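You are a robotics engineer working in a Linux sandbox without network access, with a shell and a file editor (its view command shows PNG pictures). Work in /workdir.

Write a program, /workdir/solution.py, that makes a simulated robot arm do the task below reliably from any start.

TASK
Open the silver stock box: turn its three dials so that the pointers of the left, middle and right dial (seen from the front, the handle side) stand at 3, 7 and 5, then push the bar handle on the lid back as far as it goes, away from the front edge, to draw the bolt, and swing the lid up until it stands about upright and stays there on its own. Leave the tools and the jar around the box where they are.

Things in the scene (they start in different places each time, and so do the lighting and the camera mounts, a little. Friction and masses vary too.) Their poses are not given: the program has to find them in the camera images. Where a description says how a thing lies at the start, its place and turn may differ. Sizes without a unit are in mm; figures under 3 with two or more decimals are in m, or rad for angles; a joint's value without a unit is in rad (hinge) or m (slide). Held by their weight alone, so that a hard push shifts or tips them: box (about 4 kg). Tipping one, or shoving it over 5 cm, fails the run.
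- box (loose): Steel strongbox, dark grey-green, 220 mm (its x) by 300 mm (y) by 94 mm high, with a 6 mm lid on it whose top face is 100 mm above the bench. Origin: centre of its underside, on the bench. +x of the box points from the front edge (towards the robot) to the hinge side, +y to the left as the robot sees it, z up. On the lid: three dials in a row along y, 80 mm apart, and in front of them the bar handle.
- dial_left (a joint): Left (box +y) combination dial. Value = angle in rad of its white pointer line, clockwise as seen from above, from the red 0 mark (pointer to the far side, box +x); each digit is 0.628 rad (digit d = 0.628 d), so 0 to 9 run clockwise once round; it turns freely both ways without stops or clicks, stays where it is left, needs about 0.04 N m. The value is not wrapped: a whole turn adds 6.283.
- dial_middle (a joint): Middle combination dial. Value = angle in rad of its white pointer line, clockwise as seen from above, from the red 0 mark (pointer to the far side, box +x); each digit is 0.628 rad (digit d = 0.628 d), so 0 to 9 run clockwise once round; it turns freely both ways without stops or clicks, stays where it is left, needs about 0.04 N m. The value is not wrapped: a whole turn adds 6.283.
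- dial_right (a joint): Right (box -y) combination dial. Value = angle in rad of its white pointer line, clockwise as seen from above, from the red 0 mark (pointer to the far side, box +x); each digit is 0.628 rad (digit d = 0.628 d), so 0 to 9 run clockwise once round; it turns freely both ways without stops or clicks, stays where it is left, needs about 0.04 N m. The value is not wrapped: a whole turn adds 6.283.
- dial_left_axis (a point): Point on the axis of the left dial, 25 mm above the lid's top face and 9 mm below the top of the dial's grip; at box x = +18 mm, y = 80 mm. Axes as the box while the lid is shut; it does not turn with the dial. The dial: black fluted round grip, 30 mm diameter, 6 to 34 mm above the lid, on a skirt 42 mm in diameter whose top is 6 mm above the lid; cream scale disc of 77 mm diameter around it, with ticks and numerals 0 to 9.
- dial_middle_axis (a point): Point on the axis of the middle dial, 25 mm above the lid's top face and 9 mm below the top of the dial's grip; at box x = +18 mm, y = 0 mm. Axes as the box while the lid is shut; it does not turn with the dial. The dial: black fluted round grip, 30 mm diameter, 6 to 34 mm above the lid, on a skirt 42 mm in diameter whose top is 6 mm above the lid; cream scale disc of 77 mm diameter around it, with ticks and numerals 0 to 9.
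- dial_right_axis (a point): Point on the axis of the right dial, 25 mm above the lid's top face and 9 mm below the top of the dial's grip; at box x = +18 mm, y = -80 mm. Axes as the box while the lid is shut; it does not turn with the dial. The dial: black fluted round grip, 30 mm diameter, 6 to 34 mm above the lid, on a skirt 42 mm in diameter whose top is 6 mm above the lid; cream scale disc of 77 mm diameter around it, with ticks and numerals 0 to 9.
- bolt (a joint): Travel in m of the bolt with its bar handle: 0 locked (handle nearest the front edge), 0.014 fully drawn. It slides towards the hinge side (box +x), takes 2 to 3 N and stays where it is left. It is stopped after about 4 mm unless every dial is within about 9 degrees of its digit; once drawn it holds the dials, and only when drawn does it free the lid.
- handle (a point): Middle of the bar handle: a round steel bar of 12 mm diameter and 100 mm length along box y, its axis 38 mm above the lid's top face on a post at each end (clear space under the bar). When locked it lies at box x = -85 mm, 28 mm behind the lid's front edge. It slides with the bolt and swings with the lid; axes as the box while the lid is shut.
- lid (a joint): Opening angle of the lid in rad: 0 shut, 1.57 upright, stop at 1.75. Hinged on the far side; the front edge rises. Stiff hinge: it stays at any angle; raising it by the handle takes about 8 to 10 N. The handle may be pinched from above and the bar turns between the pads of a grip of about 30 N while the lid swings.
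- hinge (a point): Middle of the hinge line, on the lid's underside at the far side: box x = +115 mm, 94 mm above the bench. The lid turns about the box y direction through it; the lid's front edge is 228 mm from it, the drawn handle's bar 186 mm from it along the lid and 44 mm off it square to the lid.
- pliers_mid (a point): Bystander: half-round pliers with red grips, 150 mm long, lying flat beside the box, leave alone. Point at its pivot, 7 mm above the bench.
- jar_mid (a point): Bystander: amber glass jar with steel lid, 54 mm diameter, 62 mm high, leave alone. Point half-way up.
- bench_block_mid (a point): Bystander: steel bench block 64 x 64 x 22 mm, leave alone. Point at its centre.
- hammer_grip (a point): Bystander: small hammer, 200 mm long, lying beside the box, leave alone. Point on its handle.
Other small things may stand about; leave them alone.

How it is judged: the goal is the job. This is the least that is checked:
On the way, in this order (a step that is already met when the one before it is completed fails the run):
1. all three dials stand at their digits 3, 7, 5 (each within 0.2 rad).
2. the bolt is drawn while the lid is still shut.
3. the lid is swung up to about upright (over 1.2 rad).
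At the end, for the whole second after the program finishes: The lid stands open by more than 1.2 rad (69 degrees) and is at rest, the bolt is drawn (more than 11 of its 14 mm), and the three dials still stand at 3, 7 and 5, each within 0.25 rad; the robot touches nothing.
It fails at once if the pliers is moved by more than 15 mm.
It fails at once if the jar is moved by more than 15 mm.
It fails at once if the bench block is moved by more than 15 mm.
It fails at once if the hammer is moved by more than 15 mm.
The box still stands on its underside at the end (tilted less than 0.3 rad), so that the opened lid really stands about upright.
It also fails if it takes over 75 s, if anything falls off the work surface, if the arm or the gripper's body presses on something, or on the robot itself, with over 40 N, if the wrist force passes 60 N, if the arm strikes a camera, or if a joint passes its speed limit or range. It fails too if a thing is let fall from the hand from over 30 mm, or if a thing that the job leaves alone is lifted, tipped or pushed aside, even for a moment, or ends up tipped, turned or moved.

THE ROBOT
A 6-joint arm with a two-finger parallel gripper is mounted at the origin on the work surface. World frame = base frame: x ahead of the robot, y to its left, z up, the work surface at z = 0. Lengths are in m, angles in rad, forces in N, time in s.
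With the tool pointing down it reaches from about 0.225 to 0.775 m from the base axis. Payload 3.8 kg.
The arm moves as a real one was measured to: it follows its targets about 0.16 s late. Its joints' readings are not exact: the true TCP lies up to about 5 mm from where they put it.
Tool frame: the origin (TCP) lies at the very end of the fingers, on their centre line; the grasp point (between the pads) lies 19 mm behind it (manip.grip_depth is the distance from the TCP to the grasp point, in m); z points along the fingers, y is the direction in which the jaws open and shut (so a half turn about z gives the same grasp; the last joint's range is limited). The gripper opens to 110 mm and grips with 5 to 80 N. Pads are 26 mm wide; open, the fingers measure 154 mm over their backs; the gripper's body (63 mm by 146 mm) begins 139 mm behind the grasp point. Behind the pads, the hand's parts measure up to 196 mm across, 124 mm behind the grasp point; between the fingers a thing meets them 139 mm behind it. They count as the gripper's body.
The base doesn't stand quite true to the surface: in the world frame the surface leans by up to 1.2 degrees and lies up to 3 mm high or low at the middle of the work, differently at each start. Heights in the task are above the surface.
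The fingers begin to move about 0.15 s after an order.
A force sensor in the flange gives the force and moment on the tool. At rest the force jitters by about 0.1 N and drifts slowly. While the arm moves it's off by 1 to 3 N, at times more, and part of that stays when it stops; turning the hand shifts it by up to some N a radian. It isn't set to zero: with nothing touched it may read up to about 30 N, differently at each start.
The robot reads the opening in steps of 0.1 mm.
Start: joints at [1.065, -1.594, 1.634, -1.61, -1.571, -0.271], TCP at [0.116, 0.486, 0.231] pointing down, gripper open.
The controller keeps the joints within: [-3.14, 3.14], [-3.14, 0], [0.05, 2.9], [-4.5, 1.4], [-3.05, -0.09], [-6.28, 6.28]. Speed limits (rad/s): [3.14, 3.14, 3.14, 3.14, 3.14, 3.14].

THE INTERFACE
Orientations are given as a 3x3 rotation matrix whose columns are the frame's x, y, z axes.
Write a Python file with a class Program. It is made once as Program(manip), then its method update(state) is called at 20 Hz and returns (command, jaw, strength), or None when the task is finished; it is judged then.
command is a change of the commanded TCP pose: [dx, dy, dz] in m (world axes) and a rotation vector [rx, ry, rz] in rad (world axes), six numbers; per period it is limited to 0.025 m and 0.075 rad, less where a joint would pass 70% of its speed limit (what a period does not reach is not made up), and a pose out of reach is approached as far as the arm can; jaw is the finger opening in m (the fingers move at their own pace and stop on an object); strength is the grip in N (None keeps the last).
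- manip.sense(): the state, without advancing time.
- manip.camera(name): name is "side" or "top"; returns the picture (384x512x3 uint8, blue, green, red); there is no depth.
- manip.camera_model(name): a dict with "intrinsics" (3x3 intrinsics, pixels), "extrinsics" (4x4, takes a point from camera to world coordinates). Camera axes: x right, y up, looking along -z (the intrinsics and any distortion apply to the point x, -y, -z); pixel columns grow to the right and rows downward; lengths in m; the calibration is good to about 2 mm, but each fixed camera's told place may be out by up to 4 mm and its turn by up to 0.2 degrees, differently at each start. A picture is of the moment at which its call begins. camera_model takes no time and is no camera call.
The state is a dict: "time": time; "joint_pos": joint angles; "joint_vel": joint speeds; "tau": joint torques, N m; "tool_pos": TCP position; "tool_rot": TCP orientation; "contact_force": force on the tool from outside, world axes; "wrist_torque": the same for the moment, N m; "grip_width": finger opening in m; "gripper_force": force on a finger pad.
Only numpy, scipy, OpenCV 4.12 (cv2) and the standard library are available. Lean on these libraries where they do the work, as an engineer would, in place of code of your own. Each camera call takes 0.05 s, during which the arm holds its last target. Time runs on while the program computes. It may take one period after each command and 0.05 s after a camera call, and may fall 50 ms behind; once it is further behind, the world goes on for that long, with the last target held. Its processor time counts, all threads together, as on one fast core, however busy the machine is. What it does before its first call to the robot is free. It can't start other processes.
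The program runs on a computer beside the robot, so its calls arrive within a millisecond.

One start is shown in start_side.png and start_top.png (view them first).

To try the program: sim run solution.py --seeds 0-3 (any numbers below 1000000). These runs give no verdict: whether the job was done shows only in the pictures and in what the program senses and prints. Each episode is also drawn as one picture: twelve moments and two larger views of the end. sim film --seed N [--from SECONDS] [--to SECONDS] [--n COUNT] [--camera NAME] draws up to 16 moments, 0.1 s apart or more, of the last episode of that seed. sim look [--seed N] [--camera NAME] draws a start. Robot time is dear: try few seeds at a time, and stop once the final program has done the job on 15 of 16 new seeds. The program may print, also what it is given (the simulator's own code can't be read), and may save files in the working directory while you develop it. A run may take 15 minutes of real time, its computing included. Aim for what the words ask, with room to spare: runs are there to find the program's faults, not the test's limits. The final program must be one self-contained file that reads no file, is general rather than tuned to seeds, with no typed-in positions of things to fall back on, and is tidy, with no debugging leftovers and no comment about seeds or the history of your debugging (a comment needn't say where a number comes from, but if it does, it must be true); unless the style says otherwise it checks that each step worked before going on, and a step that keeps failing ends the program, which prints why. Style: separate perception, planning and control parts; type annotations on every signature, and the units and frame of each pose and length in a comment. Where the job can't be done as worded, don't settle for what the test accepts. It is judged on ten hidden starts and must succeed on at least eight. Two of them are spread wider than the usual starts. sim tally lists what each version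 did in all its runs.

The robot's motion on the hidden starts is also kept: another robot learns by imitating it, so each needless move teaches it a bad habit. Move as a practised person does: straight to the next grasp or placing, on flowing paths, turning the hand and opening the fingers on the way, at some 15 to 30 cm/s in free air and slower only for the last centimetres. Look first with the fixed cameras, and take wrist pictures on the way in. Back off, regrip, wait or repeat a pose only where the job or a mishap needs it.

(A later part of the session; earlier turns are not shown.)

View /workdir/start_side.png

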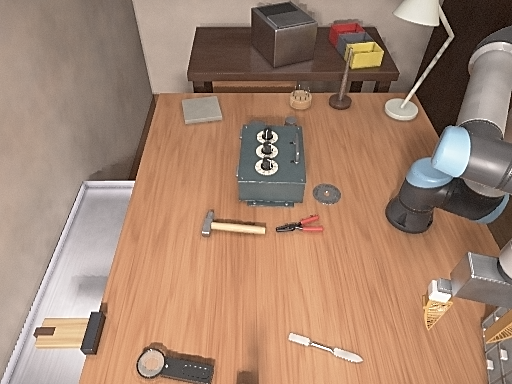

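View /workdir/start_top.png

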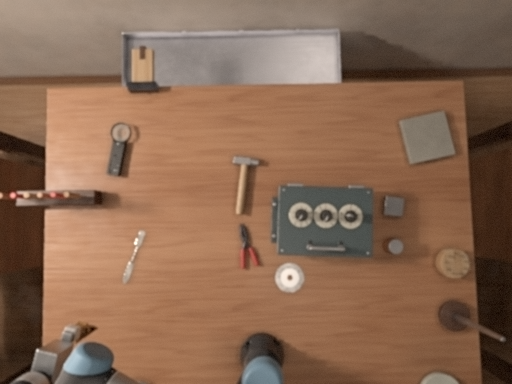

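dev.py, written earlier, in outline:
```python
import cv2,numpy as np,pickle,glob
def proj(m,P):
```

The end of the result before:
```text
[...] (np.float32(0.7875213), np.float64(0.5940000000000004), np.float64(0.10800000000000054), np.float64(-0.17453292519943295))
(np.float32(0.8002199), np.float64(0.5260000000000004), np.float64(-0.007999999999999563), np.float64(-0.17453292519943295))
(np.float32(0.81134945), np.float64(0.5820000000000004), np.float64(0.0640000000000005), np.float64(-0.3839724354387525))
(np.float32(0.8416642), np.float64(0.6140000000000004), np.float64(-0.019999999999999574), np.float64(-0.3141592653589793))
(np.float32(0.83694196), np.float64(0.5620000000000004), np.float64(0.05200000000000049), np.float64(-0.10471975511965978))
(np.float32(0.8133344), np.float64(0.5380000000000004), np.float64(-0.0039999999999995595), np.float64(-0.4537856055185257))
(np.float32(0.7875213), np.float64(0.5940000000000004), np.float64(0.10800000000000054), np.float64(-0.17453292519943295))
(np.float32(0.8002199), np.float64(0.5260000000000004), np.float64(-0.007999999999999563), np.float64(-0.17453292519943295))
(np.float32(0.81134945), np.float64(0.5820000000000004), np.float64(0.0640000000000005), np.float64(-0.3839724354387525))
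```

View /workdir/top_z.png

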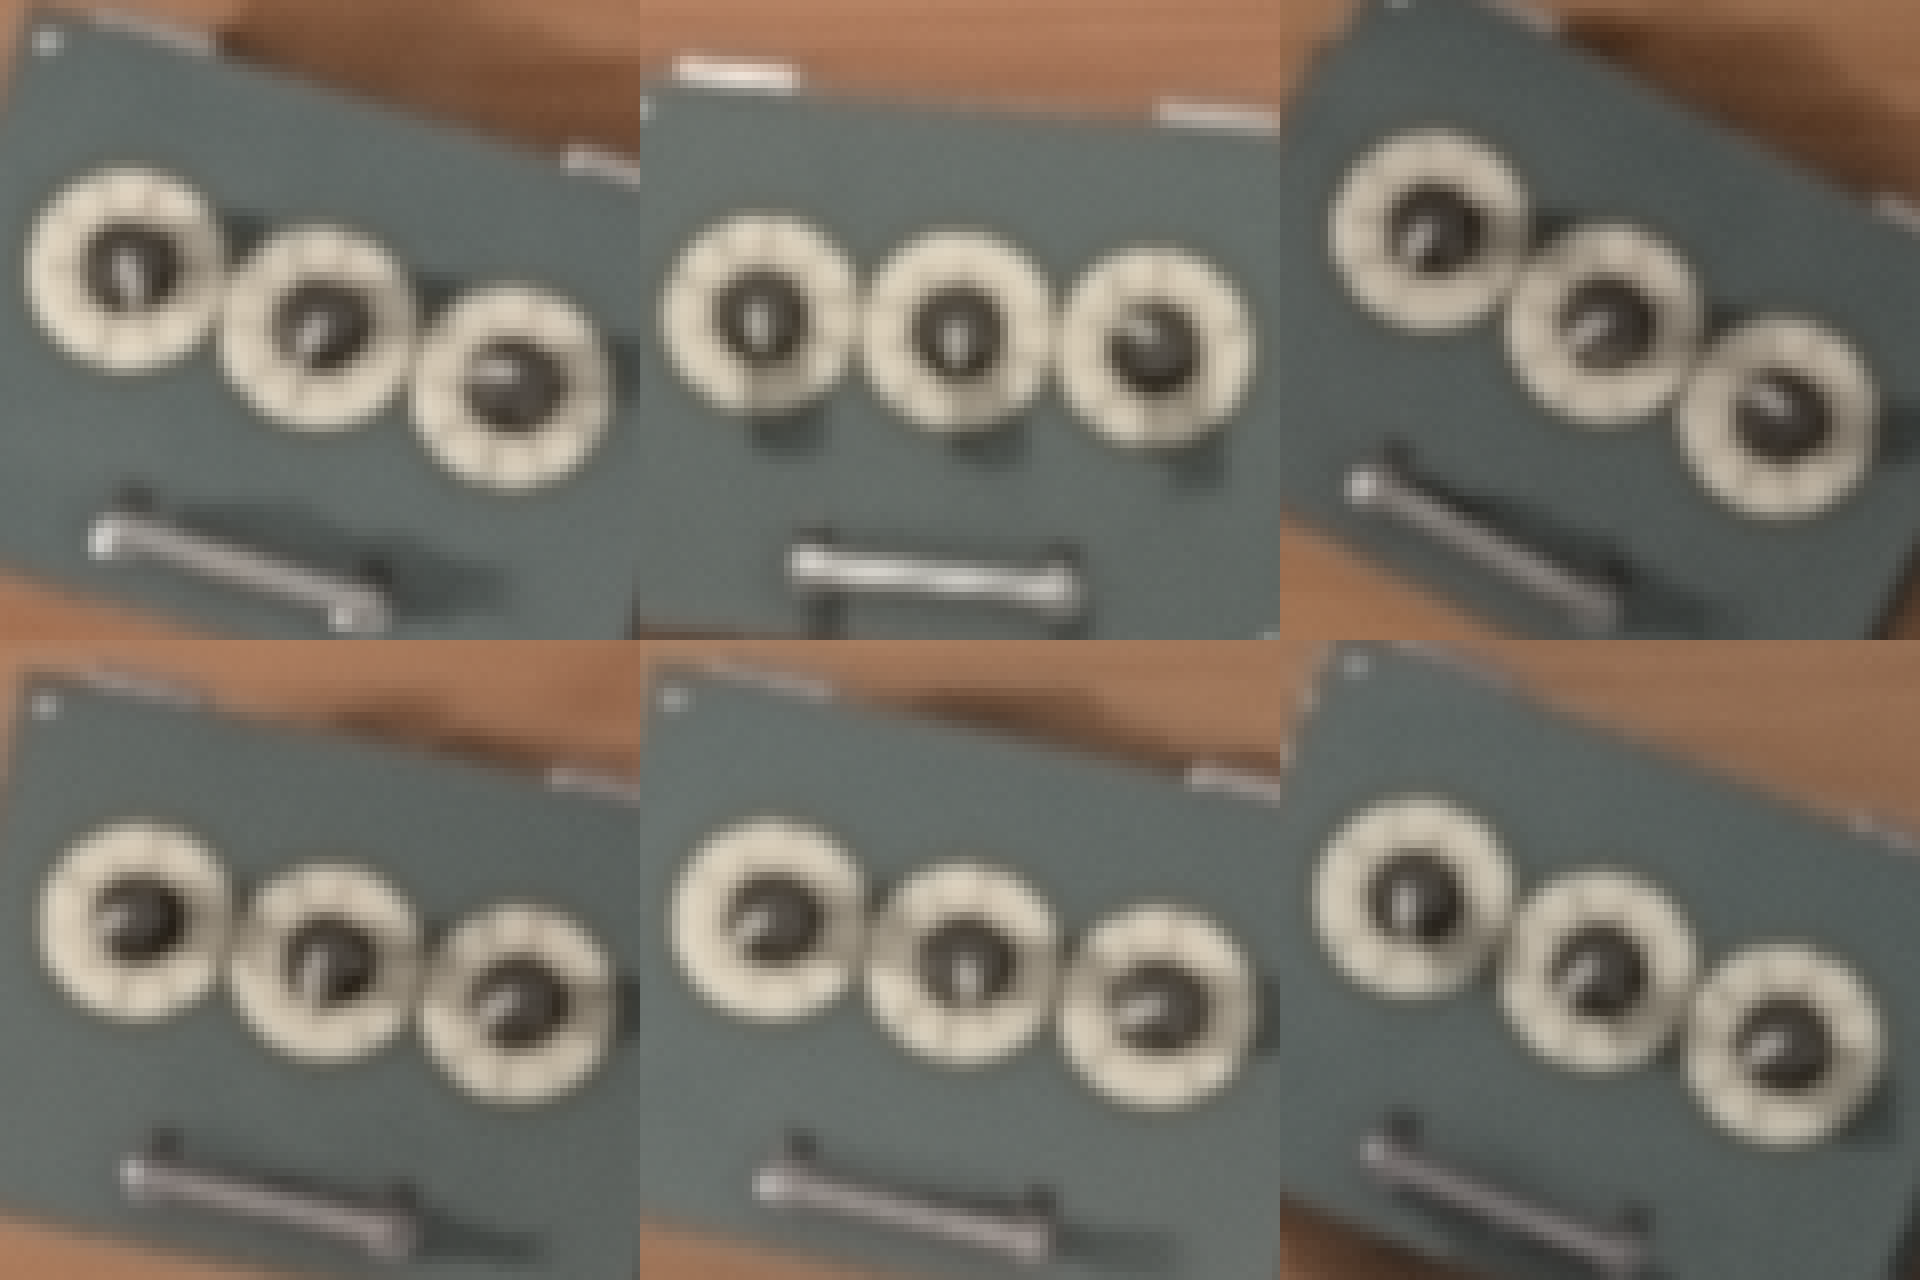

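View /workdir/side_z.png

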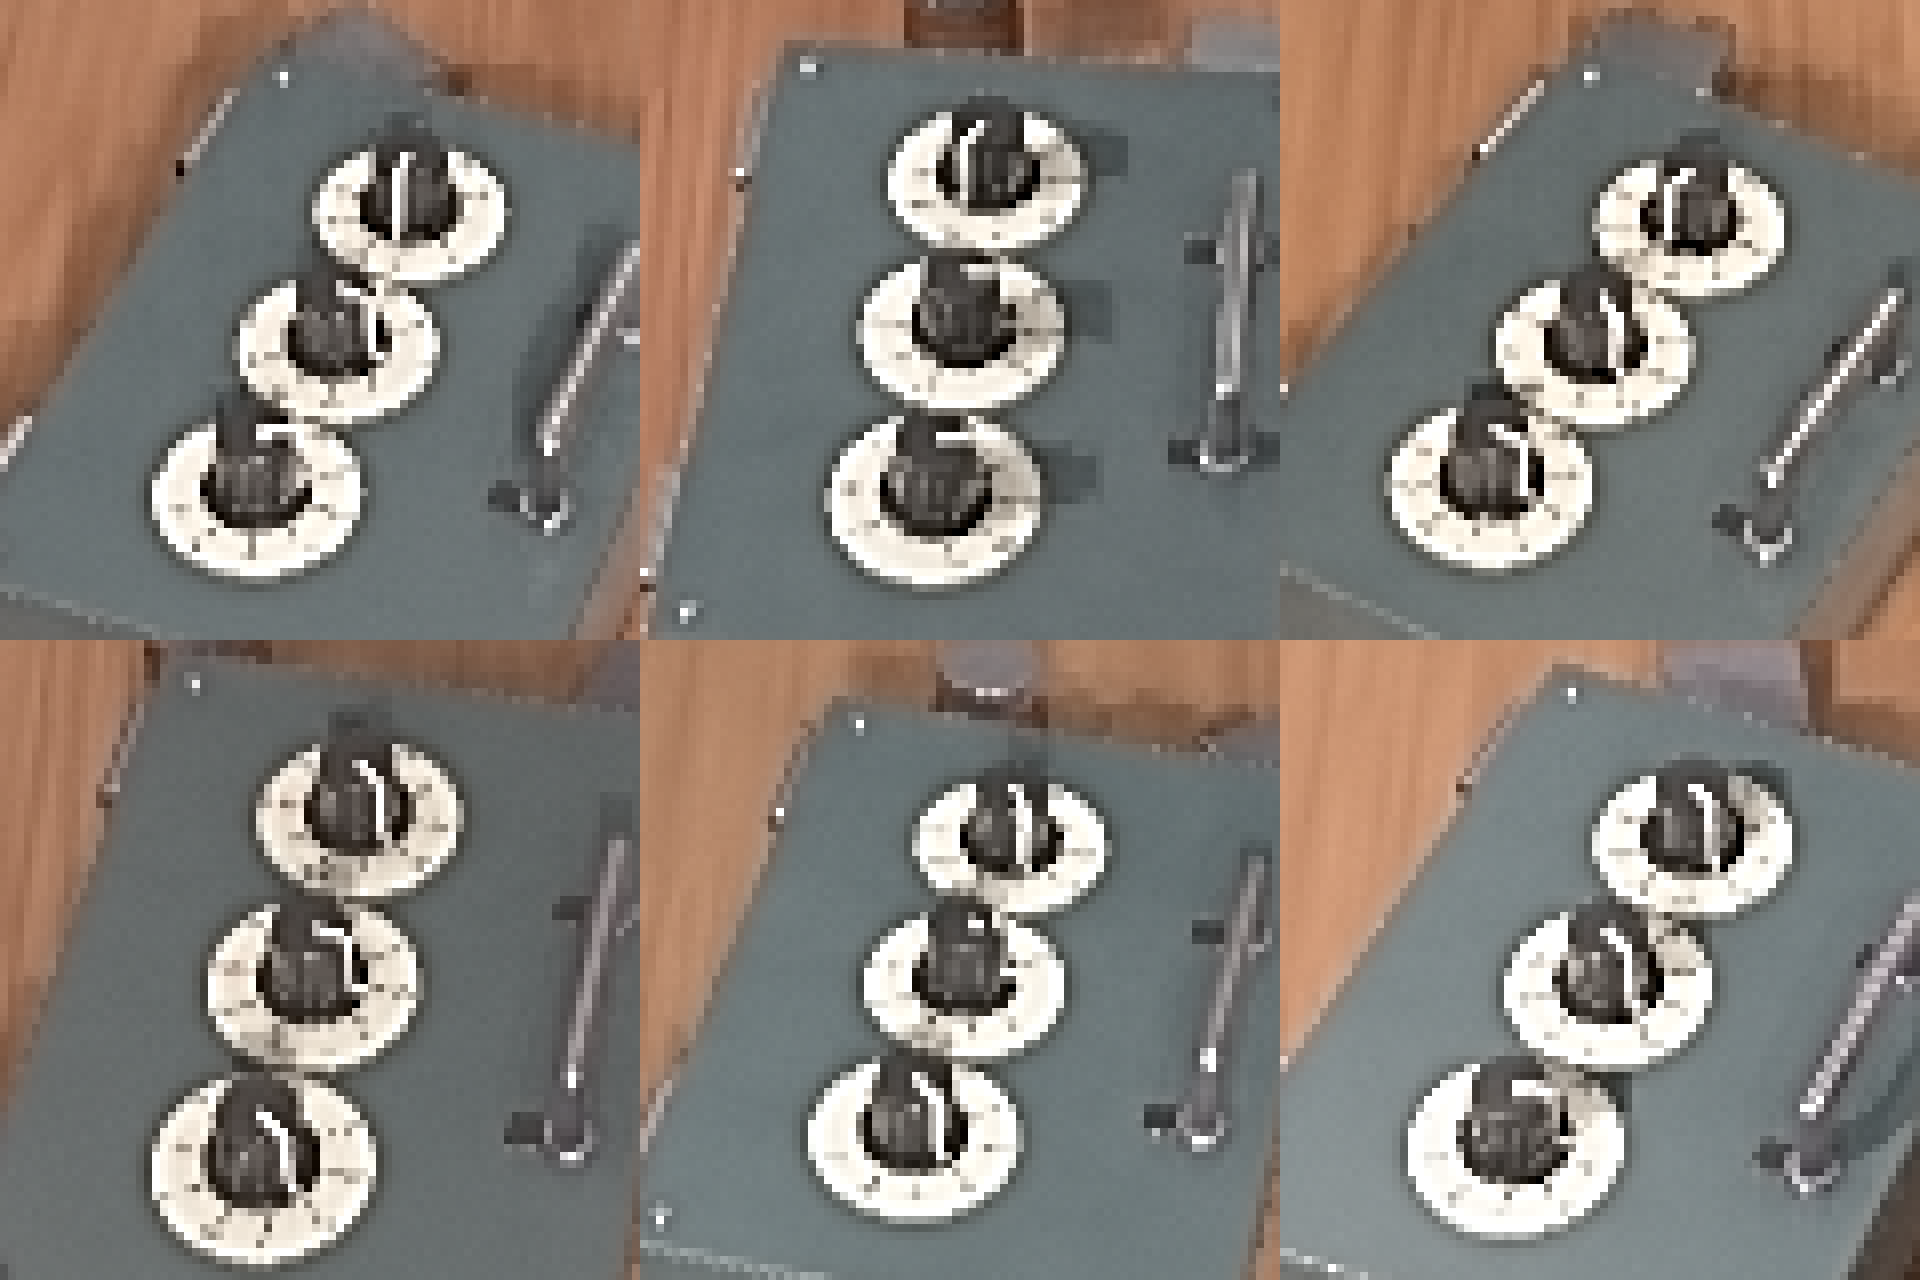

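```bash
cd /workdir; cat > part1.py <<'E'
"""Open the stock box: set three dials, draw the bolt, swing the lid upright.

Units are m, rad, N and s. "World" is the robot's base frame. "Box" has its origin in the
centre of the box's underside, x towards the hinge, y to the left and z up. A dial's value is
the angle of its pointer, clockwise from box +x as seen from above.
"""
from __future__ import annotations

from dataclasses import dataclass, replace
from typing import Any, Callable, Generator, Optional

import cv2
import numpy as np
from scipy.interpolate import CubicSpline
from scipy.optimize import least_squares
from scipy.spatial.transform import Rotation

Array = np.ndarray
State = dict[str, Any]
Order = tuple[Array, float, float]  # pose change (m, rad; world), jaw (m), strength (N)
Steps = Generator[Order, None, Any]

# The box: lengths in m, box frame, lid shut.
LID_TOP = 0.100
DIAL_X = 0.018
DIAL_PITCH = 0.080
DIAL_Y = (DIAL_PITCH, 0.0, -DIAL_PITCH)
DIAL_NAMES = ("left", "middle", "right")
DIAL_GOALS = np.array([3, 7, 5]) * 2 * np.pi / 10  # rad
DISC_RADIUS = 0.0385
SKIRT_RADIUS, SKIRT_TOP = 0.021, 0.006  # the heights are above the lid
KNOB_RADIUS, KNOB_TOP = 0.015, 0.034
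POINTER_WIDTH, POINTER_START = 0.003, 0.001  # the line starts this far from the dial's axis
BAR = np.array([-0.085, 0.0, LID_TOP + 0.038])  # middle of the locked handle
BAR_DIAMETER = 0.012
BOLT_TRAVEL = 0.014
HINGE = np.array([0.115, 0.0, 0.094])
UP = np.array([0.0, 0.0, 1.0])


class Failure(Exception):
    """A step cannot be completed; the message says why."""


def wrap(angle: Any, period: float = 2 * np.pi) -> Any:
    """The equivalent angle (rad) nearest to zero."""
    return (angle + period / 2) % period - period / 2


def about_z(angle: float) -> Array:
    """Rotation matrix of a turn by `angle` (rad) about z."""
    return Rotation.from_rotvec(angle * UP).as_matrix()


@dataclass(frozen=True)
class Box:
    """Pose of the box."""

    origin: Array  # m, world
    yaw: float  # rad, box x about world z

    def direction(self, vector: Any) -> Array:
        """A vector in box axes, turned into world axes."""
        return about_z(self.yaw) @ np.asarray(vector, float)

    def point(self, point: Any) -> Array:
        """A point in the box frame (m), in the world frame (m)."""
        return self.origin + self.direction(point)

    def dial(self, index: int, height: float = 0.0) -> Array:
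        """The point (m, world) on a dial's axis `height` (m) above the lid."""
        return self.point([DIAL_X, DIAL_Y[index], LID_TOP + height])


# ---------------------------------------------------------------------------- perception


@dataclass(frozen=True)
class View:
    """A grey picture with the camera that took it."""

    grey: Array
    intrinsics: Array  # pixels
    axes: Array  # camera right, down and forward as columns, world axes
    position: Array  # m, world
    blur: float  # pixels, standard deviation of the lens blur
    sharpening: float  # strength of the camera's unsharp mask

    def project(self, points: Array) -> Array:
        """Pixels (column, row) of points (m, world)."""
        pixels = (points - self.position) @ self.axes @ self.intrinsics.T
        return pixels[..., :2] / pixels[..., 2:]

    def rays(self, columns: Array, rows: Array) -> Array:
        """Viewing directions (world axes, not normalised) of pixels."""
        pixels = np.stack([columns, rows, np.ones_like(rows)], axis=-1)
        return pixels @ (self.axes @ np.linalg.inv(self.intrinsics)).T


CAMERA_OPTICS = {"top": (1.0, 0.0), "side": (0.4, 0.8)}  # View.blur, View.sharpening


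def take_view(manip: Any, name: str, frames: int = 1) -> View:
    """Photograph with a fixed camera, averaging `frames` pictures against noise."""
    model = manip.camera_model(name)
    pose = np.asarray(model["extrinsics"])
    greys = [cv2.cvtColor(manip.camera(name), cv2.COLOR_BGR2GRAY) for _ in range(frames)]
    return View(np.mean(greys, axis=0, dtype=np.float32), np.asarray(model["intrinsics"]),
                pose[:3, :3] * [1, -1, -1], pose[:3, 3], *CAMERA_OPTICS[name])


def plan_view(view: View, xs: Array, ys: Array, height: float) -> Array:
    """The picture resampled on the grid xs by ys of a level plane (all m, world)."""
    x, y = np.meshgrid(xs, ys, indexing="ij")
    pixels = view.project(np.stack([x, y, np.full_like(x, height)], axis=-1))
    return cv2.remap(view.grey, pixels.astype(np.float32), None, cv2.INTER_LINEAR)


def find_box_roughly(view: View) -> Box:
    """Search the arm's workspace for the row of three pale rings on a dark lid."""
    cell, half = 0.005, 27  # m; cells from the template's middle to its edge
    xs, ys = np.arange(0.1, 0.95, cell), np.arange(-0.6, 0.6, cell)
    plane = plan_view(view, xs, ys, LID_TOP)
    u, v = np.mgrid[-half:half + 1, -half:half + 1] * cell
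    best, box = 0.55, None  # the least correlation that counts as a match
    for yaw in np.radians(np.arange(-84, 85, 6)):
        x, y = u * np.cos(yaw) + v * np.sin(yaw), v * np.cos(yaw) - u * np.sin(yaw)
        radius = np.min([np.hypot(x, y - dial_y) for dial_y in DIAL_Y], axis=0)
        template = ((radius > SKIRT_RADIUS) & (radius < DISC_RADIUS)).astype(np.float32)
        on_lid = ((np.abs(x) < 0.06) & (np.abs(y) < 0.135)).astype(np.float32)
        scores = cv2.matchTemplate(plane, template, cv2.TM_CCOEFF_NORMED, mask=on_lid)
        scores[~(np.abs(scores) <= 1.0)] = 0.0
        _, score, _, (j, i) = cv2.minMaxLoc(scores)
        if score > best:
            middle = np.array([xs[i + half], ys[j + half], 0.0])
            best, box = score, Box(middle - about_z(yaw) @ [DIAL_X, 0, 0], yaw)
    if box is None:
        raise Failure("the box's dials are not in the top camera's picture")
    return box


@dataclass(frozen=True)
class DialSighting:
    """One dial as one camera sees it."""

    centre: Array  # m, world: where the line of sight to its foot meets the lid's plane
    heading: float  # rad, the pointer's direction about world z
    misfit: float  # share of the picture's contrast that the model leaves unexplained
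    pointer: float  # brightness of the pointer against the knob, as a share of the disc's

    @property
    def clear(self) -> bool:
        """Whether the dial and its pointer were in plain view."""
        return self.misfit < 0.35 and self.pointer > 0.35


class DialModel:
    """Draws a dial as a camera would see it, and fits the drawing to the picture.

    Points in a level plane are complex numbers x + iy (m, world axes), counted from where the
    dial's axis is expected.
    """

    OVERSAMPLING = 2
    EDGE = 0.002  # m over which a drawn edge fades, to keep the fit smooth

    def __init__(self, view: View, foot: Array, neighbours: list[complex]) -> None:
        """`foot` (m, world) is where the dial's axis is expected to meet the lid."""
        self.view, self.foot, self.neighbours = view, foot, neighbours
        rim = 0.05 * np.array([[1, 0, 0], [0, 1, 0], [-1, 0, 0], [0, -1, 0]])
        outline = view.project(foot + np.vstack([rim, 0.4 * rim + KNOB_TOP * UP]))
        low, high = np.floor(outline.min(0)).astype(int), np.ceil(outline.max(0)).astype(int)
        if np.any(low < 0) or np.any(high > view.grey.shape[::-1]):
            raise Failure("a dial lies outside a camera's picture")
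        patch = view.grey[low[1]:high[1], low[0]:high[0]]
        self.size, n = patch.shape[::-1], self.OVERSAMPLING
        fine = [a - 0.5 + (np.arange((b - a) * n) + 0.5) / n for a, b in zip(low, high)]
        rays = view.rays(*np.meshgrid(*fine))
        self.slope = ((rays[..., 0] + 1j * rays[..., 1]) / rays[..., 2]).astype(np.complex64)
        eye = view.position - foot
        self.on_lid = complex(eye[0], eye[1]) - float(eye[2]) * self.slope
        near = np.abs(self.on_lid) < DISC_RADIUS + 0.005
        self.used = cv2.resize(near.astype(np.float32), self.size) > 0.5
        self.observed = patch[self.used]

    def _fade(self, depth: Array) -> Array:
        """Coverage of samples that lie `depth` (m) inside an edge."""
        return np.clip(depth / self.EDGE + 0.5, 0.0, 1.0)

    def _cylinder(self, on_lid: Array, radius: float, top: float) -> Array:
        """Coverage by an upright cylinder (m) that stands on the lid."""
        height = np.clip(-(on_lid / self.slope).real, 0.0, top)
        return self._fade(radius - np.abs(on_lid + height * self.slope))

    def _photograph(self, layers: list[Array]) -> Array:
        """Coverage layers as the camera would record them: one column each, a row a pixel."""
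        fine = cv2.GaussianBlur(cv2.merge(layers), (0, 0), self.view.blur * self.OVERSAMPLING)
        image = cv2.resize(fine, self.size, interpolation=cv2.INTER_AREA)
        image += self.view.sharpening * (image - cv2.GaussianBlur(image, (0, 0), 1.0))
        return image[self.used].reshape(-1, len(layers))

    def _body(self, shift: complex) -> tuple[Array, Array, Array]:
        """Shading basis of a dial moved by `shift`, its black part's coverage and surface."""
        on_lid = self.on_lid - shift
        radius = np.abs(on_lid)
        knob = self._cylinder(on_lid, KNOB_RADIUS, KNOB_TOP)
        black = np.maximum(knob, self._cylinder(on_lid, SKIRT_RADIUS, SKIRT_TOP))
        on_top = on_lid + KNOB_TOP * self.slope
        top = self._fade(KNOB_RADIUS - np.abs(on_top))
        disc, other_discs = self._fade(DISC_RADIUS - radius), np.zeros_like(radius)
        dark = black
        for neighbour in self.neighbours:
            other_discs += self._fade(DISC_RADIUS - np.abs(on_lid - neighbour))
            dark = np.maximum(dark, self._cylinder(on_lid - neighbour, KNOB_RADIUS, KNOB_TOP))
        disc *= 1 - dark
        bearing = on_lid / (radius + 1e-6)
        shadows = [disc * part for wave in (bearing, bearing**2) for part in (wave.real, wave.imag)]
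        basis = self._photograph([disc, dark, top, other_discs * (1 - dark), *shadows])

        ratio = on_lid / self.slope
        chord = np.sqrt(np.maximum(KNOB_RADIUS**2 / np.abs(self.slope)**2 - ratio.imag**2, 0.0))
        height = np.clip(chord - ratio.real, SKIRT_TOP, KNOB_TOP)
        surface = on_lid + np.where(knob > 0.5, height, SKIRT_TOP) * self.slope
        return np.column_stack([basis, np.ones(len(basis), np.float32)]), black, surface

    def _pointer(self, black: Array, surface: Array, heading: float) -> Array:
        """Coverage by the white line that runs over the knob's top and side and the skirt."""
        local = surface * complex(np.exp(-1j * heading))
        across = self._fade(POINTER_WIDTH / 2 - np.abs(local.imag))
        return black * across * self._fade(local.real - POINTER_START)

    def _shade(self, shift: complex, heading: Optional[float]) -> tuple[Array, Array]:
        """The residuals and grey levels of the best shading; the pointer's level is last."""
        basis, black, surface = self._body(shift)
        if heading is not None:
            line = self._photograph([self._pointer(black, surface, heading)])
            basis = np.column_stack([basis, line])
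        basis = basis.astype(float)
        levels = np.linalg.solve(basis.T @ basis + 1e-3 * np.eye(basis.shape[1]),
                                 basis.T @ self.observed)
        return self.observed - basis @ levels, levels

    def _refine(self, start: list[float]) -> Array:
        """Fit the shift's x and y (mm) and, if `start` has one, the heading (0.1 rad)."""
        def residuals(p: Array) -> Array:
            return self._shade(complex(p[0], p[1]) * 1e-3, p[2] * 0.1 if len(p) > 2 else None)[0]

        def jacobian(p: Array) -> Array:
            here = residuals(p)
            return np.column_stack([(residuals(p + 0.1 * e) - here) / 0.1 for e in np.eye(len(p))])

        offset = np.asarray(start) - 1.0  # least_squares sizes its first step by |x0|
        return offset + least_squares(
            lambda p: residuals(p + offset), np.ones(len(start)), lambda p: jacobian(p + offset),
            loss="soft_l1", f_scale=15.0, ftol=2e-3, max_nfev=8).x

    def fit(self) -> DialSighting:
        """Locate the dial, try the pointer all round, then refine both together."""
        x, y = self._refine([0.0, 0.0])
        shift = complex(x, y) * 1e-3
        _, black, surface = self._body(shift)
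        headings = np.linspace(-np.pi, np.pi, 36, endpoint=False)
        lines = self._photograph([self._pointer(black, surface, h) for h in headings])
        scores = self._shade(shift, None)[0] @ lines / np.linalg.norm(lines, axis=0)
        x, y, tenths = self._refine([x, y, headings[np.argmax(scores)] * 10])
        residuals, levels = self._shade(complex(x, y) * 1e-3, tenths * 0.1)
        contrast = max(levels[0] - levels[1], 1.0)
        return DialSighting(self.foot + np.array([x, y, 0.0]) * 1e-3, tenths * 0.1,
                            np.std(residuals) / np.std(self.observed), levels[-1] / contrast)


def sight_dial(view: View, box: Box, index: int) -> DialSighting:
    """Measure one dial, given where the box roughly is in this view."""
    foot = box.dial(index)
    neighbours = [complex(*(box.dial(i) - foot)[:2]) for i in range(3) if abs(i - index) == 1]
    return DialModel(view, foot, neighbours).fit()


def box_from_dials(centres: Array) -> Box:
    """The box whose three dials have their feet at `centres` (m, world)."""
    row = centres[0] - centres[2]
    yaw = float(np.arctan2(-row[0], row[1]))
    return Box(centres.mean(axis=0) - about_z(yaw) @ [DIAL_X, 0.0, LID_TOP], yaw)


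def triangulate(views: list[View], points: list[Array]) -> Array:
    """The point (m, world) near the lid's height that best fits the views' lines of sight."""
    normal = np.outer(UP, UP)  # the known height is about as sure as one line of sight
    target = LID_TOP * UP
    for view, point in zip(views, points):
        ray = (point - view.position) / np.linalg.norm(point - view.position)
        across = np.eye(3) - np.outer(ray, ray)
        normal, target = normal + across, target + across @ point
    return np.linalg.solve(normal, target)


@dataclass(frozen=True)
class Survey:
    """What the two cameras show of the shut box."""

    box: Box
    dials: Array  # rad, the three dials' values
    box_in_side: Box  # the pose that matches the side camera alone, its errors included


def survey_box(top: View, side: View) -> Survey:
    """Find the box and read its dials."""
    rough = find_box_roughly(top)
    from_top = [sight_dial(top, rough, i) for i in range(3)]
    in_top = box_from_dials(np.array([s.centre for s in from_top]))
    from_side = [sight_dial(side, in_top, i) for i in range(3)]
    in_side = box_from_dials(np.array([s.centre for s in from_side]))
    box = box_from_dials(np.array([triangulate([top, side], [a.centre, b.centre])
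                                   for a, b in zip(from_top, from_side)]))
    dials = []
    for name, pair in zip(DIAL_NAMES, zip(from_top, from_side)):
        pointers = [np.exp(1j * s.heading) for s in pair if s.clear]
        if not pointers or abs(np.mean(pointers)) < np.cos(0.2):
            raise Failure(f"the {name} dial's pointer cannot be read")
        dials.append(box.yaw - np.angle(np.mean(pointers)))
    return Survey(box, np.array(dials) % (2 * np.pi), in_side)
E
cat > t1.py <<'E'
from dev import D
import part1 as S, numpy as np, time, cv2
class M:
    def __init__(s,d): s.d=d; s.i=0
    def camera(s,n): s.i+=1; return s.d[n][s.i%len(s.d[n])]
    def camera_model(s,n): return s.d[n+'_m']
np.set_printoptions(precision=3,suppress=True,linewidth=200)
if __name__=='__main__':
  for d in D:
    m=M(d);top=S.take_view(m,'top',2);side=S.take_view(m,'side',1)
    t=time.process_time();r=S.find_box_roughly(top);t1=time.process_time()
    a=[S.sight_dial(top,r,i) for i in range(3)];A=S.box_from_dials(np.array([s.centre for s in a]))
    b=[S.sight_dial(side,A,i) for i in range(3)];B=S.box_from_dials(np.array([s.centre for s in b]))
    t2=time.process_time()
    print(f'{t1-t:.2f} {t2-t1:.2f}',A.origin,(B.origin-A.origin)*1e3,np.degrees([A.yaw,B.yaw-A.yaw]),np.array([(A.yaw-s.heading)%6.283/.628 for s in a]),np.degrees([S.wrap(x.heading-y.heading) for x,y in zip(a,b)]).round(1),np.array([s.misfit for s in a+b]).round(2),np.array([s.pointer for s in a+b]).round(2))
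E
OMP_NUM_THREADS=1 python3 t1.py
```

```text
0.27 0.30 [ 0.596 -0.014  0.   ] [-5.509 -0.79   0.   ] [-17.767   0.1  ] [4.248 5.452 7.45 ] [-0.7 -3.9 -1. ] [0.31 0.31 0.28 0.4  0.38 0.33] [1.74 1.93 2.24 1.81 1.74 1.41]
0.28 0.29 [0.543 0.056 0.   ] [ 2.451 -6.042  0.   ] [-5.971 -0.084] [4.621 4.924 8.352] [ 5.1 -2.5 -2.5] [0.32 0.29 0.28 0.38 0.39 0.44] [0.93 1.   1.83 1.17 1.23 1.34]
0.27 0.29 [0.523 0.004 0.   ] [2.156 5.617 0.   ] [-27.457  -0.158] [5.212 5.905 7.675] [-3.9 -3.   2.4] [0.32 0.35 0.3  0.41 0.39 0.39] [1.94 2.51 2.25 1.58 1.57 1.45]
0.24 0.28 [ 0.577  0.11  -0.   ] [2.667 1.438 0.   ] [-11.685   0.369] [6.27  5.424 6.372] [-6.1 -1.  -5. ] [0.29 0.32 0.34 0.38 0.41 0.4 ] [1.98 2.17 2.42 1.35 1.68 1.49]
0.26 0.22 [ 0.509 -0.006 -0.   ] [-0.788  2.612  0.   ] [-11.516  -0.076] [6.168 4.638 6.656] [-1.6  1.2 -0.3] [0.27 0.33 0.29 0.4  0.42 0.37] [2.   1.95 2.39 1.38 1.4  1.51]
0.24 0.20 [0.563 0.072 0.   ] [ 1.516 -0.581 -0.   ] [-22.618  -0.011] [4.573 5.852 6.093] [-0.7  0.   0. ] [0.28 0.29 0.3  0.43 0.43 0.39] [1.65 2.04 1.98 1.62 1.45 1.38]
0.25 0.27 [0.575 0.154 0.   ] [2.225 0.453 0.   ] [25.537 -0.168] [4.109 4.318 7.708] [0.7 0.2 1.1] [0.32 0.32 0.31 0.46 0.43 0.4 ] [1.69 1.98 1.74 1.49 1.69 1.31]
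0.26 0.28 [0.55  0.188 0.   ] [ 2.603 -1.496 -0.   ] [5.504 0.171] [4.448 5.394 6.071] [-4.6 -2.1 -1.9] [0.31 0.32 0.28 0.39 0.41 0.36] [1.6  1.81 2.02 1.29 1.43 1.57]
0.22 0.25 [0.513 0.101 0.   ] [-2.661 -3.384 -0.   ] [13.11  -0.069] [4.346 4.793 6.694] [-2.5 -5.1 -3.4] [0.31 0.33 0.31 0.4  0.38 0.38] [1.94 1.81 2.3  1.63 1.58 1.59]
0.26 0.29 [0.59  0.051 0.   ] [-3.354  7.452  0.   ] [-19.172   0.276] [4.792 4.391 7.359] [ 2.8 -2.5 -0.3] [0.3  0.28 0.26 0.38 0.42 0.4 ] [1.96 1.64 1.92 1.47 1.56 1.43]
0.21 0.26 [ 0.525 -0.047  0.   ] [-0.811  5.304 -0.   ] [-17.777   0.192] [5.946 4.642 8.286] [-0.7 -2.4 -1.1] [0.3  0.32 0.3  0.36 0.39 0.38] [1.97 2.29 2.05 1.52 0.68 1.57]
0.27 0.32 [0.5   0.064 0.   ] [ 7.546  1.107 -0.   ] [-31.928   0.025] [4.535 5.232 6.979] [-1.7 -3.1  3.2] [0.29 0.32 0.33 0.37 0.4  0.33] [1.73 2.27 2.12 1.36 1.56 1.3 ]
```

```bash
cd /workdir; cat > t2.py <<'E'
from t1 import *
rows=[]
for d in D[:5]:
    m=M(d);top=S.take_view(m,'top',2);side=S.take_view(m,'side',1)
    r=S.find_box_roughly(top);A=S.box_from_dials(np.array([S.sight_dial(top,r,i).centre for i in range(3)]))
    row=[]
    for v in(top,side):
        foot=A.dial(1);dm=S.DialModel(v,foot,[complex(*(A.dial(i)-foot)[:2]) for i in(0,2)]);s=dm.fit()
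        res,l=dm._shade(complex(*(s.centre-foot)[:2]),s.heading);print(l)
        for z in(dm.observed,dm.observed-res,128+2*res):
            im=np.zeros(dm.used.shape);im[dm.used]=z;row.append(cv2.resize(im.clip(0,255).astype(np.uint8),(280,280),interpolation=0))
    rows.append(np.hstack(row))
cv2.imwrite('z.png',np.vstack(rows))
E
python3 t2.py
```

View /workdir/z.png

```text
[ 80.936 -42.07    0.603  88.285  -8.007  19.274  14.455   5.232 113.906 236.464]
[131.53  -25.703  -7.146 156.723  -2.347  -2.581   0.611  -7.062 102.058 274.054]
[ 89.639 -47.534  23.99   99.349  26.148   7.294 -10.59   -9.974 111.195 137.346]
[132.706 -28.884   8.687 171.731  24.518  -0.968 -21.427  -6.314  98.579 198.899]
[ 77.661 -22.435 -11.293  65.135  -6.012  17.898  13.282 -10.765  89.128 251.609]
[133.641 -25.47  -10.68  135.573   1.116  -4.291  -2.892  -7.96  104.149 249.101]
[ 73.509 -44.198   4.981  13.163  -2.834  18.335  25.768  -9.279 107.315 256.715]
[129.604 -12.952  -4.622 105.902  -2.313  -8.91    3.994 -11.228  89.961 239.99 ]
[ 75.02  -39.067   1.866   5.194   0.537  11.404  25.854 -12.132 113.17  223.842]
[132.537 -20.432  -8.097 182.411  -1.092  -7.284   8.311 -13.647 107.703 213.637]
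```

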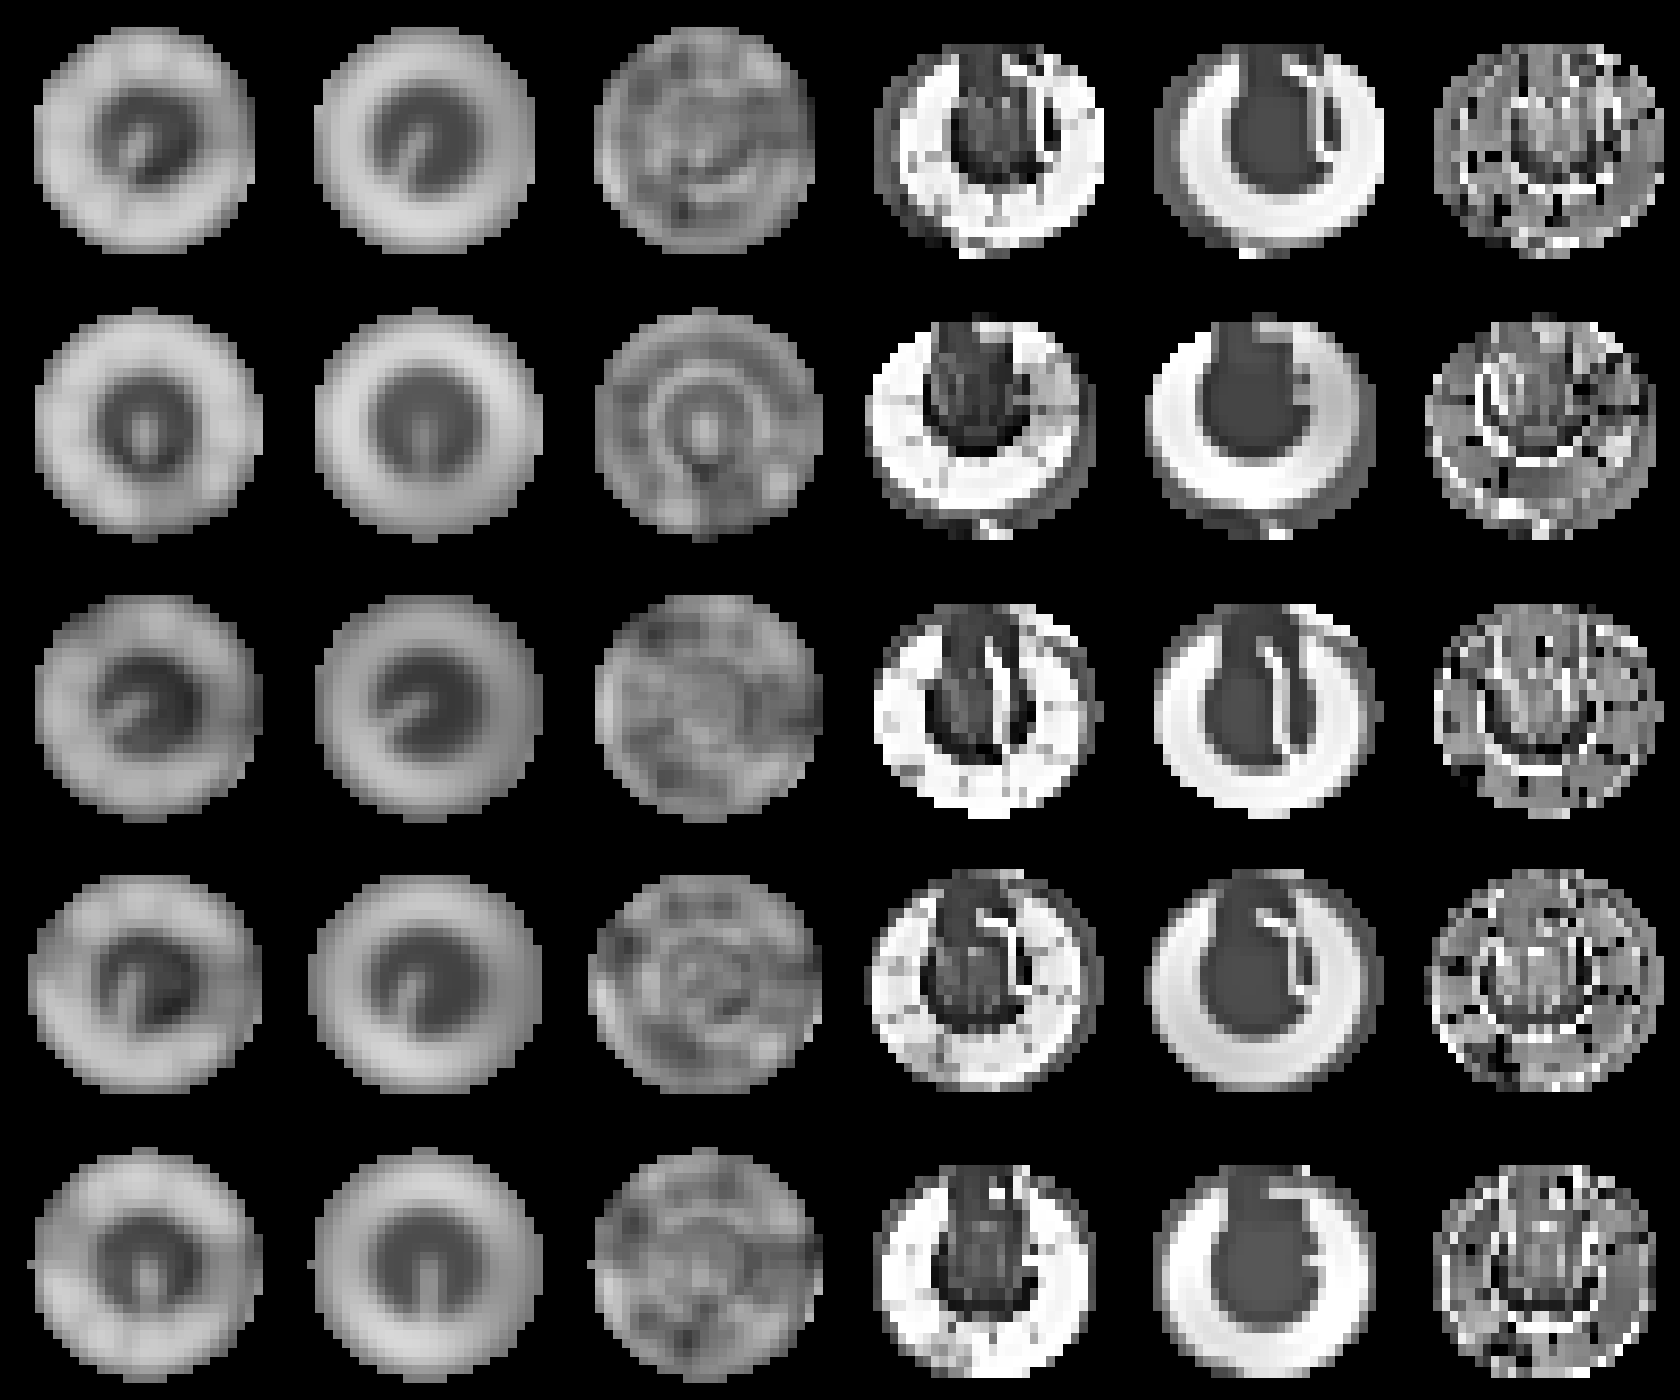

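```bash
cd /workdir; python3 - <<'E'
s=open('part1.py').read()
s=s.replace('''    sharpening: float  # strength of the camera's unsharp mask
''','')
s=s.replace('''    """A grey picture with the camera that took it."""

    grey: Array''','''    """A picture with the camera that took it."""

    grey: Array  # proportional to the light, 0 to 255''')
s=s.replace('''CAMERA_OPTICS = {"top": (1.0, 0.0), "side": (0.4, 0.8)}  # View.blur, View.sharpening
''','''# In pixels: the smoothing that undoes a camera's own sharpening, and the blur that results.
CAMERA_OPTICS = {"top": (0.1, 1.0), "side": (0.7, 0.6)}
GAMMA = 2.2
''')
s=s.replace('''    return View(np.mean(greys, axis=0, dtype=np.float32), np.asarray(model["intrinsics"]),
                pose[:3, :3] * [1, -1, -1], pose[:3, 3], *CAMERA_OPTICS[name])''','''    smoothing, blur = CAMERA_OPTICS[name]
    grey = cv2.GaussianBlur(np.mean(greys, axis=0, dtype=np.float32), (0, 0), smoothing)
    return View(255 * (grey / 255)**GAMMA, np.asarray(model["intrinsics"]),
                pose[:3, :3] * [1, -1, -1], pose[:3, 3], blur)''')
s=s.replace('''        image += self.view.sharpening * (image - cv2.GaussianBlur(image, (0, 0), 1.0))
''','')
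s=s.replace("0.4 * rim + KNOB","0.6 * rim + KNOB").replace("rim = 0.05 *","rim = 0.055 *")
s=s.replace('''        near = np.abs(self.on_lid) < DISC_RADIUS + 0.005
''','''        near = ((np.abs(self.on_lid) < DISC_RADIUS + 0.008)
                | (np.abs(self.on_lid + KNOB_TOP * self.slope) < KNOB_RADIUS + 0.008))
''')
s=s.replace('''            other_discs += self._fade(DISC_RADIUS - np.abs(on_lid - neighbour))
            dark = np.maximum(dark, self._cylinder(on_lid - neighbour, KNOB_RADIUS, KNOB_TOP))
''','''            other = on_lid - neighbour
            other_discs += self._fade(DISC_RADIUS - np.abs(other))
            dark = np.maximum.reduce([dark, self._cylinder(other, KNOB_RADIUS, KNOB_TOP),
                                      self._fade(SKIRT_RADIUS - np.abs(other))])
''')
s=s.replace("return black * across * self._fade(local.real - POINTER_START)","return black * across * self._fade(local.real - POINTER_START)*self._fade(PEND-local.real)").replace("GAMMA = 2.2","GAMMA = 2.2\nPEND=0.03")
open('part1.py','w').write(s)
E
cat > t3.py <<'E'
from t1 import *
from scipy.optimize import minimize
import sys
def ev():
    out=[]
    for d,r in zip(D,R):
        m=M(d);top=S.take_view(m,'top',2);side=S.take_view(m,'side',1)
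        a=[S.sight_dial(top,r[0],i) for i in range(3)];b=[S.sight_dial(side,r[1],i) for i in range(3)]
        out+=[(x.misfit,y.misfit,np.degrees(S.wrap(x.heading-y.heading)),x.pointer,y.pointer) for x,y in zip(a,b)]
    o=np.array(out);return np.r_[o.mean(0),o[:,2].std(),abs(o[:,2]).max()]
R=[]
for d in D:
    m=M(d);top=S.take_view(m,'top',2);side=S.take_view(m,'side',1);r=S.find_box_roughly(top)
    A=S.box_from_dials(np.array([S.sight_dial(top,r,i).centre for i in range(3)]));B=S.box_from_dials(np.array([S.sight_dial(side,A,i).centre for i in range(3)]));R.append((A,B))
print('base',ev())
for k,vs in dict(GAMMA=[1,1.6,2.8],PEND=[.016,.019],POINTER_WIDTH=[.002,.004,.005],POINTER_START=[-.002,.003],SKIRT_RADIUS=[.02,.022],KNOB_RADIUS=[.014,.016],DISC_RADIUS=[.0375,.0395],KNOB_TOP=[.032,.036],CAMERA_OPTICS=[{"top": (0.1, .8), "side": (0.7, 0.45)},{"top": (0.1, 1.2), "side": (0.7, 0.75)},{"top": (0.1, .9), "side": (0.5, 0.35)}]).items():
    o=getattr(S,k)
    for v in vs: setattr(S,k,v);print(k,v,ev())
    setattr(S,k,o)
E
OMP_NUM_THREADS=1 python3 t3.py; python3 t2.py >/dev/null
```

View /workdir/z.png

```text
base [ 0.296  0.246 -0.112  1.476  1.152  2.451  6.413]
GAMMA 1 [ 0.308  0.254 -0.986  1.913  1.439  2.361  5.008]
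GAMMA 1.6 [ 0.297  0.24  -0.684  1.688  1.292  2.495  6.707]
GAMMA 2.8 [0.304 0.265 0.225 1.297 1.024 2.486 6.197]
PEND 0.016 [0.297 0.247 0.927 1.809 1.291 2.087 5.414]
PEND 0.019 [ 0.295  0.245 -0.094  1.623  1.248  2.069  4.767]
POINTER_WIDTH 0.002 [ 0.296  0.246 -0.356  2.182  1.702  2.827  7.271]
POINTER_WIDTH 0.004 [ 0.296  0.247 -0.26   1.125  0.886  2.207  5.311]
POINTER_WIDTH 0.005 [ 0.296  0.248 -0.531  0.918  0.729  2.339  5.568]
POINTER_START -0.002 [ 0.299  0.249 -0.087  1.395  1.072  2.599  5.869]
POINTER_START 0.003 [ 0.296  0.247 -0.153  1.513  1.184  2.408  5.435]
SKIRT_RADIUS 0.02 [0.31  0.27  0.362 1.441 1.164 2.446 4.862]
SKIRT_RADIUS 0.022 [ 0.298  0.254 -0.512  1.515  1.143  2.981  7.9  ]
KNOB_RADIUS 0.014 [ 0.297  0.254 -1.468  1.507  1.176  2.602  8.43 ]
KNOB_RADIUS 0.016 [0.296 0.251 0.847 1.447 1.115 2.512 4.334]
DISC_RADIUS 0.0375 [ 0.331  0.273 -0.944  1.441  1.112  2.364  5.94 ]
DISC_RADIUS 0.0395 [0.282 0.273 0.395 1.534 1.21  2.606 6.336]
KNOB_TOP 0.032 [ 0.296  0.25  -3.487  1.481  1.164  3.716 13.421]
KNOB_TOP 0.036 [0.296 0.251 2.357 1.476 1.08  3.243 9.952]
CAMERA_OPTICS {'top': (0.1, 0.8), 'side': (0.7, 0.45)} [ 0.298  0.244 -0.324  1.382  1.057  2.102  5.678]
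CAMERA_OPTICS {'top': (0.1, 1.2), 'side': (0.7, 0.75)} [0.301 0.26  0.085 1.543 1.228 2.707 5.827]
CAMERA_OPTICS {'top': (0.1, 0.9), 'side': (0.5, 0.35)} [ 0.296  0.304 -0.228  1.435  1.315  2.381  6.808]
```

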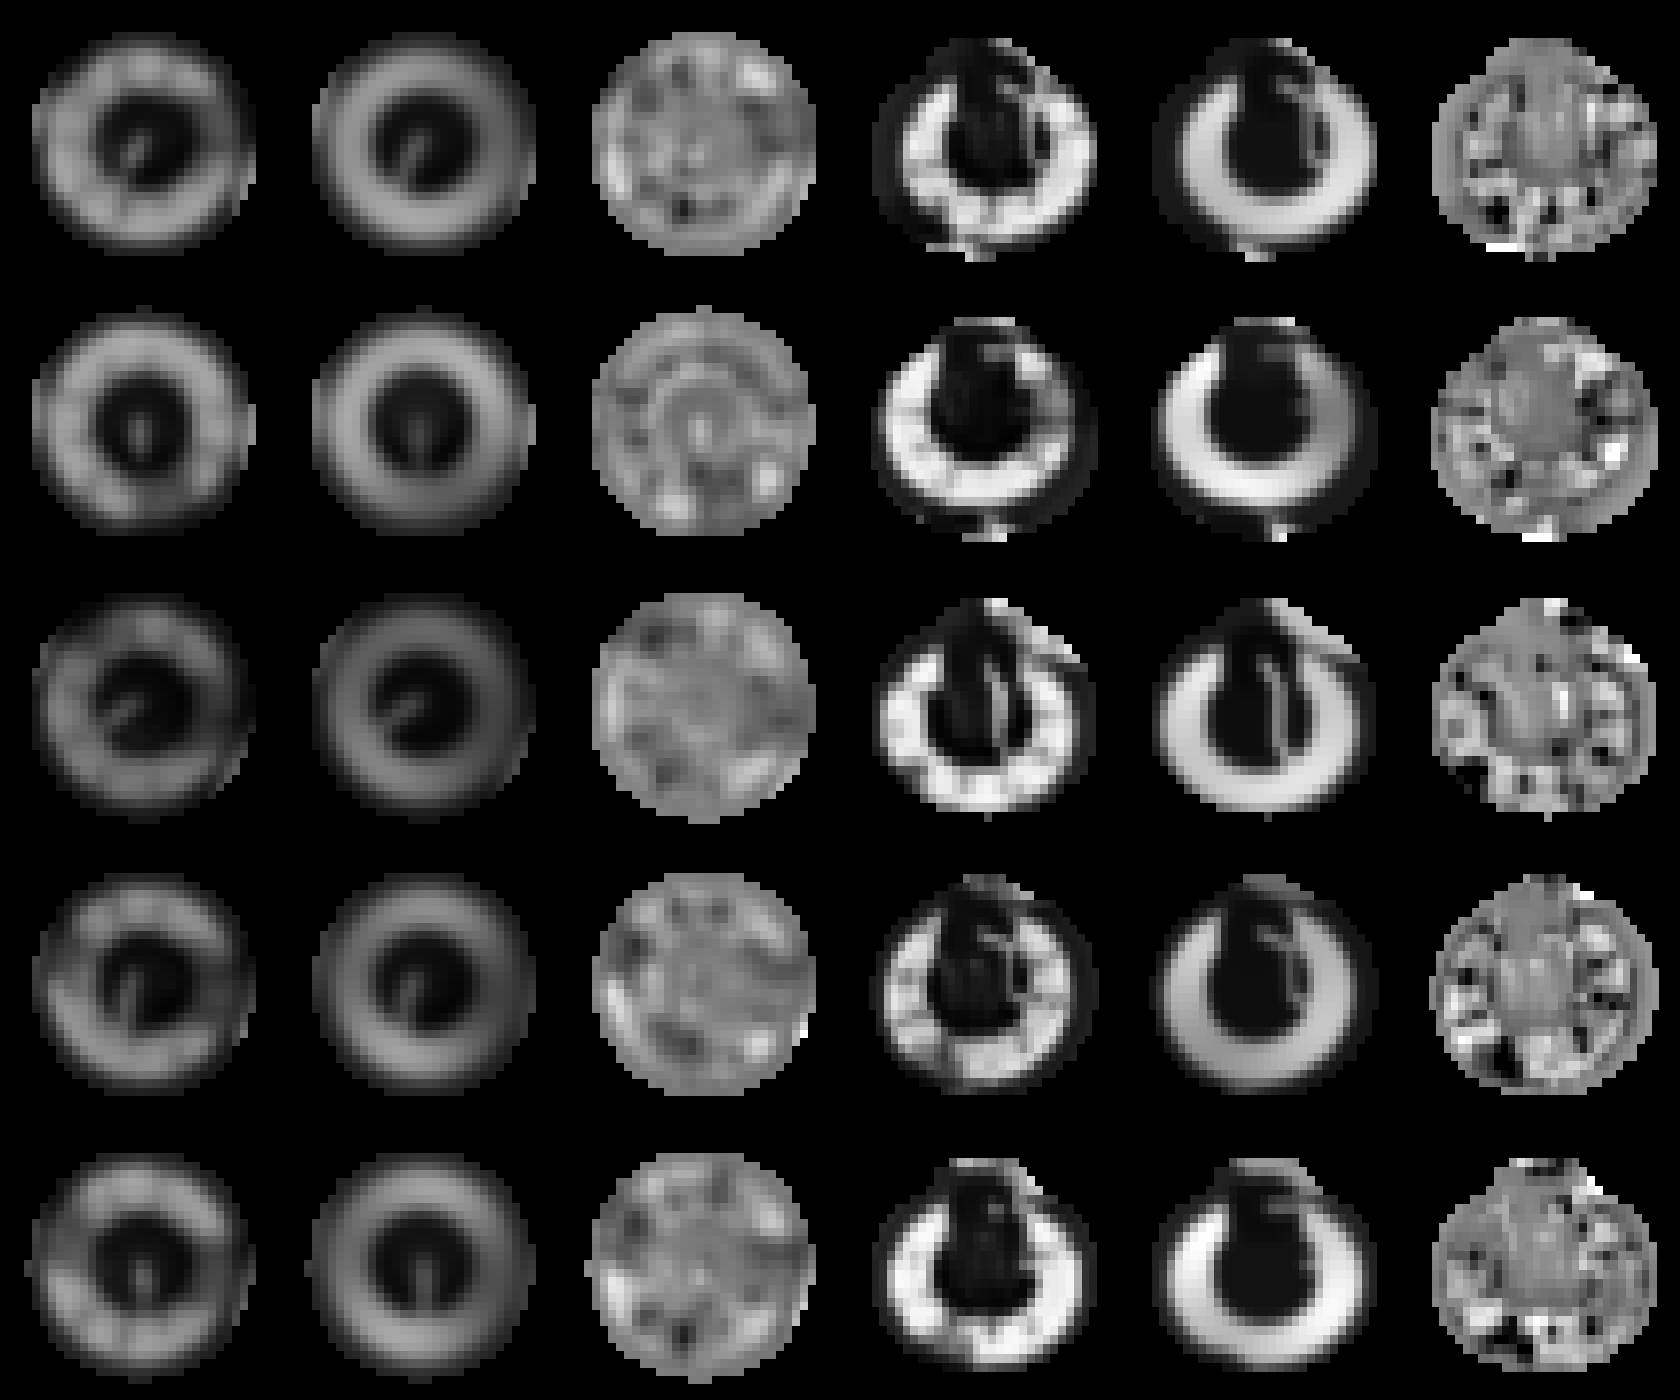

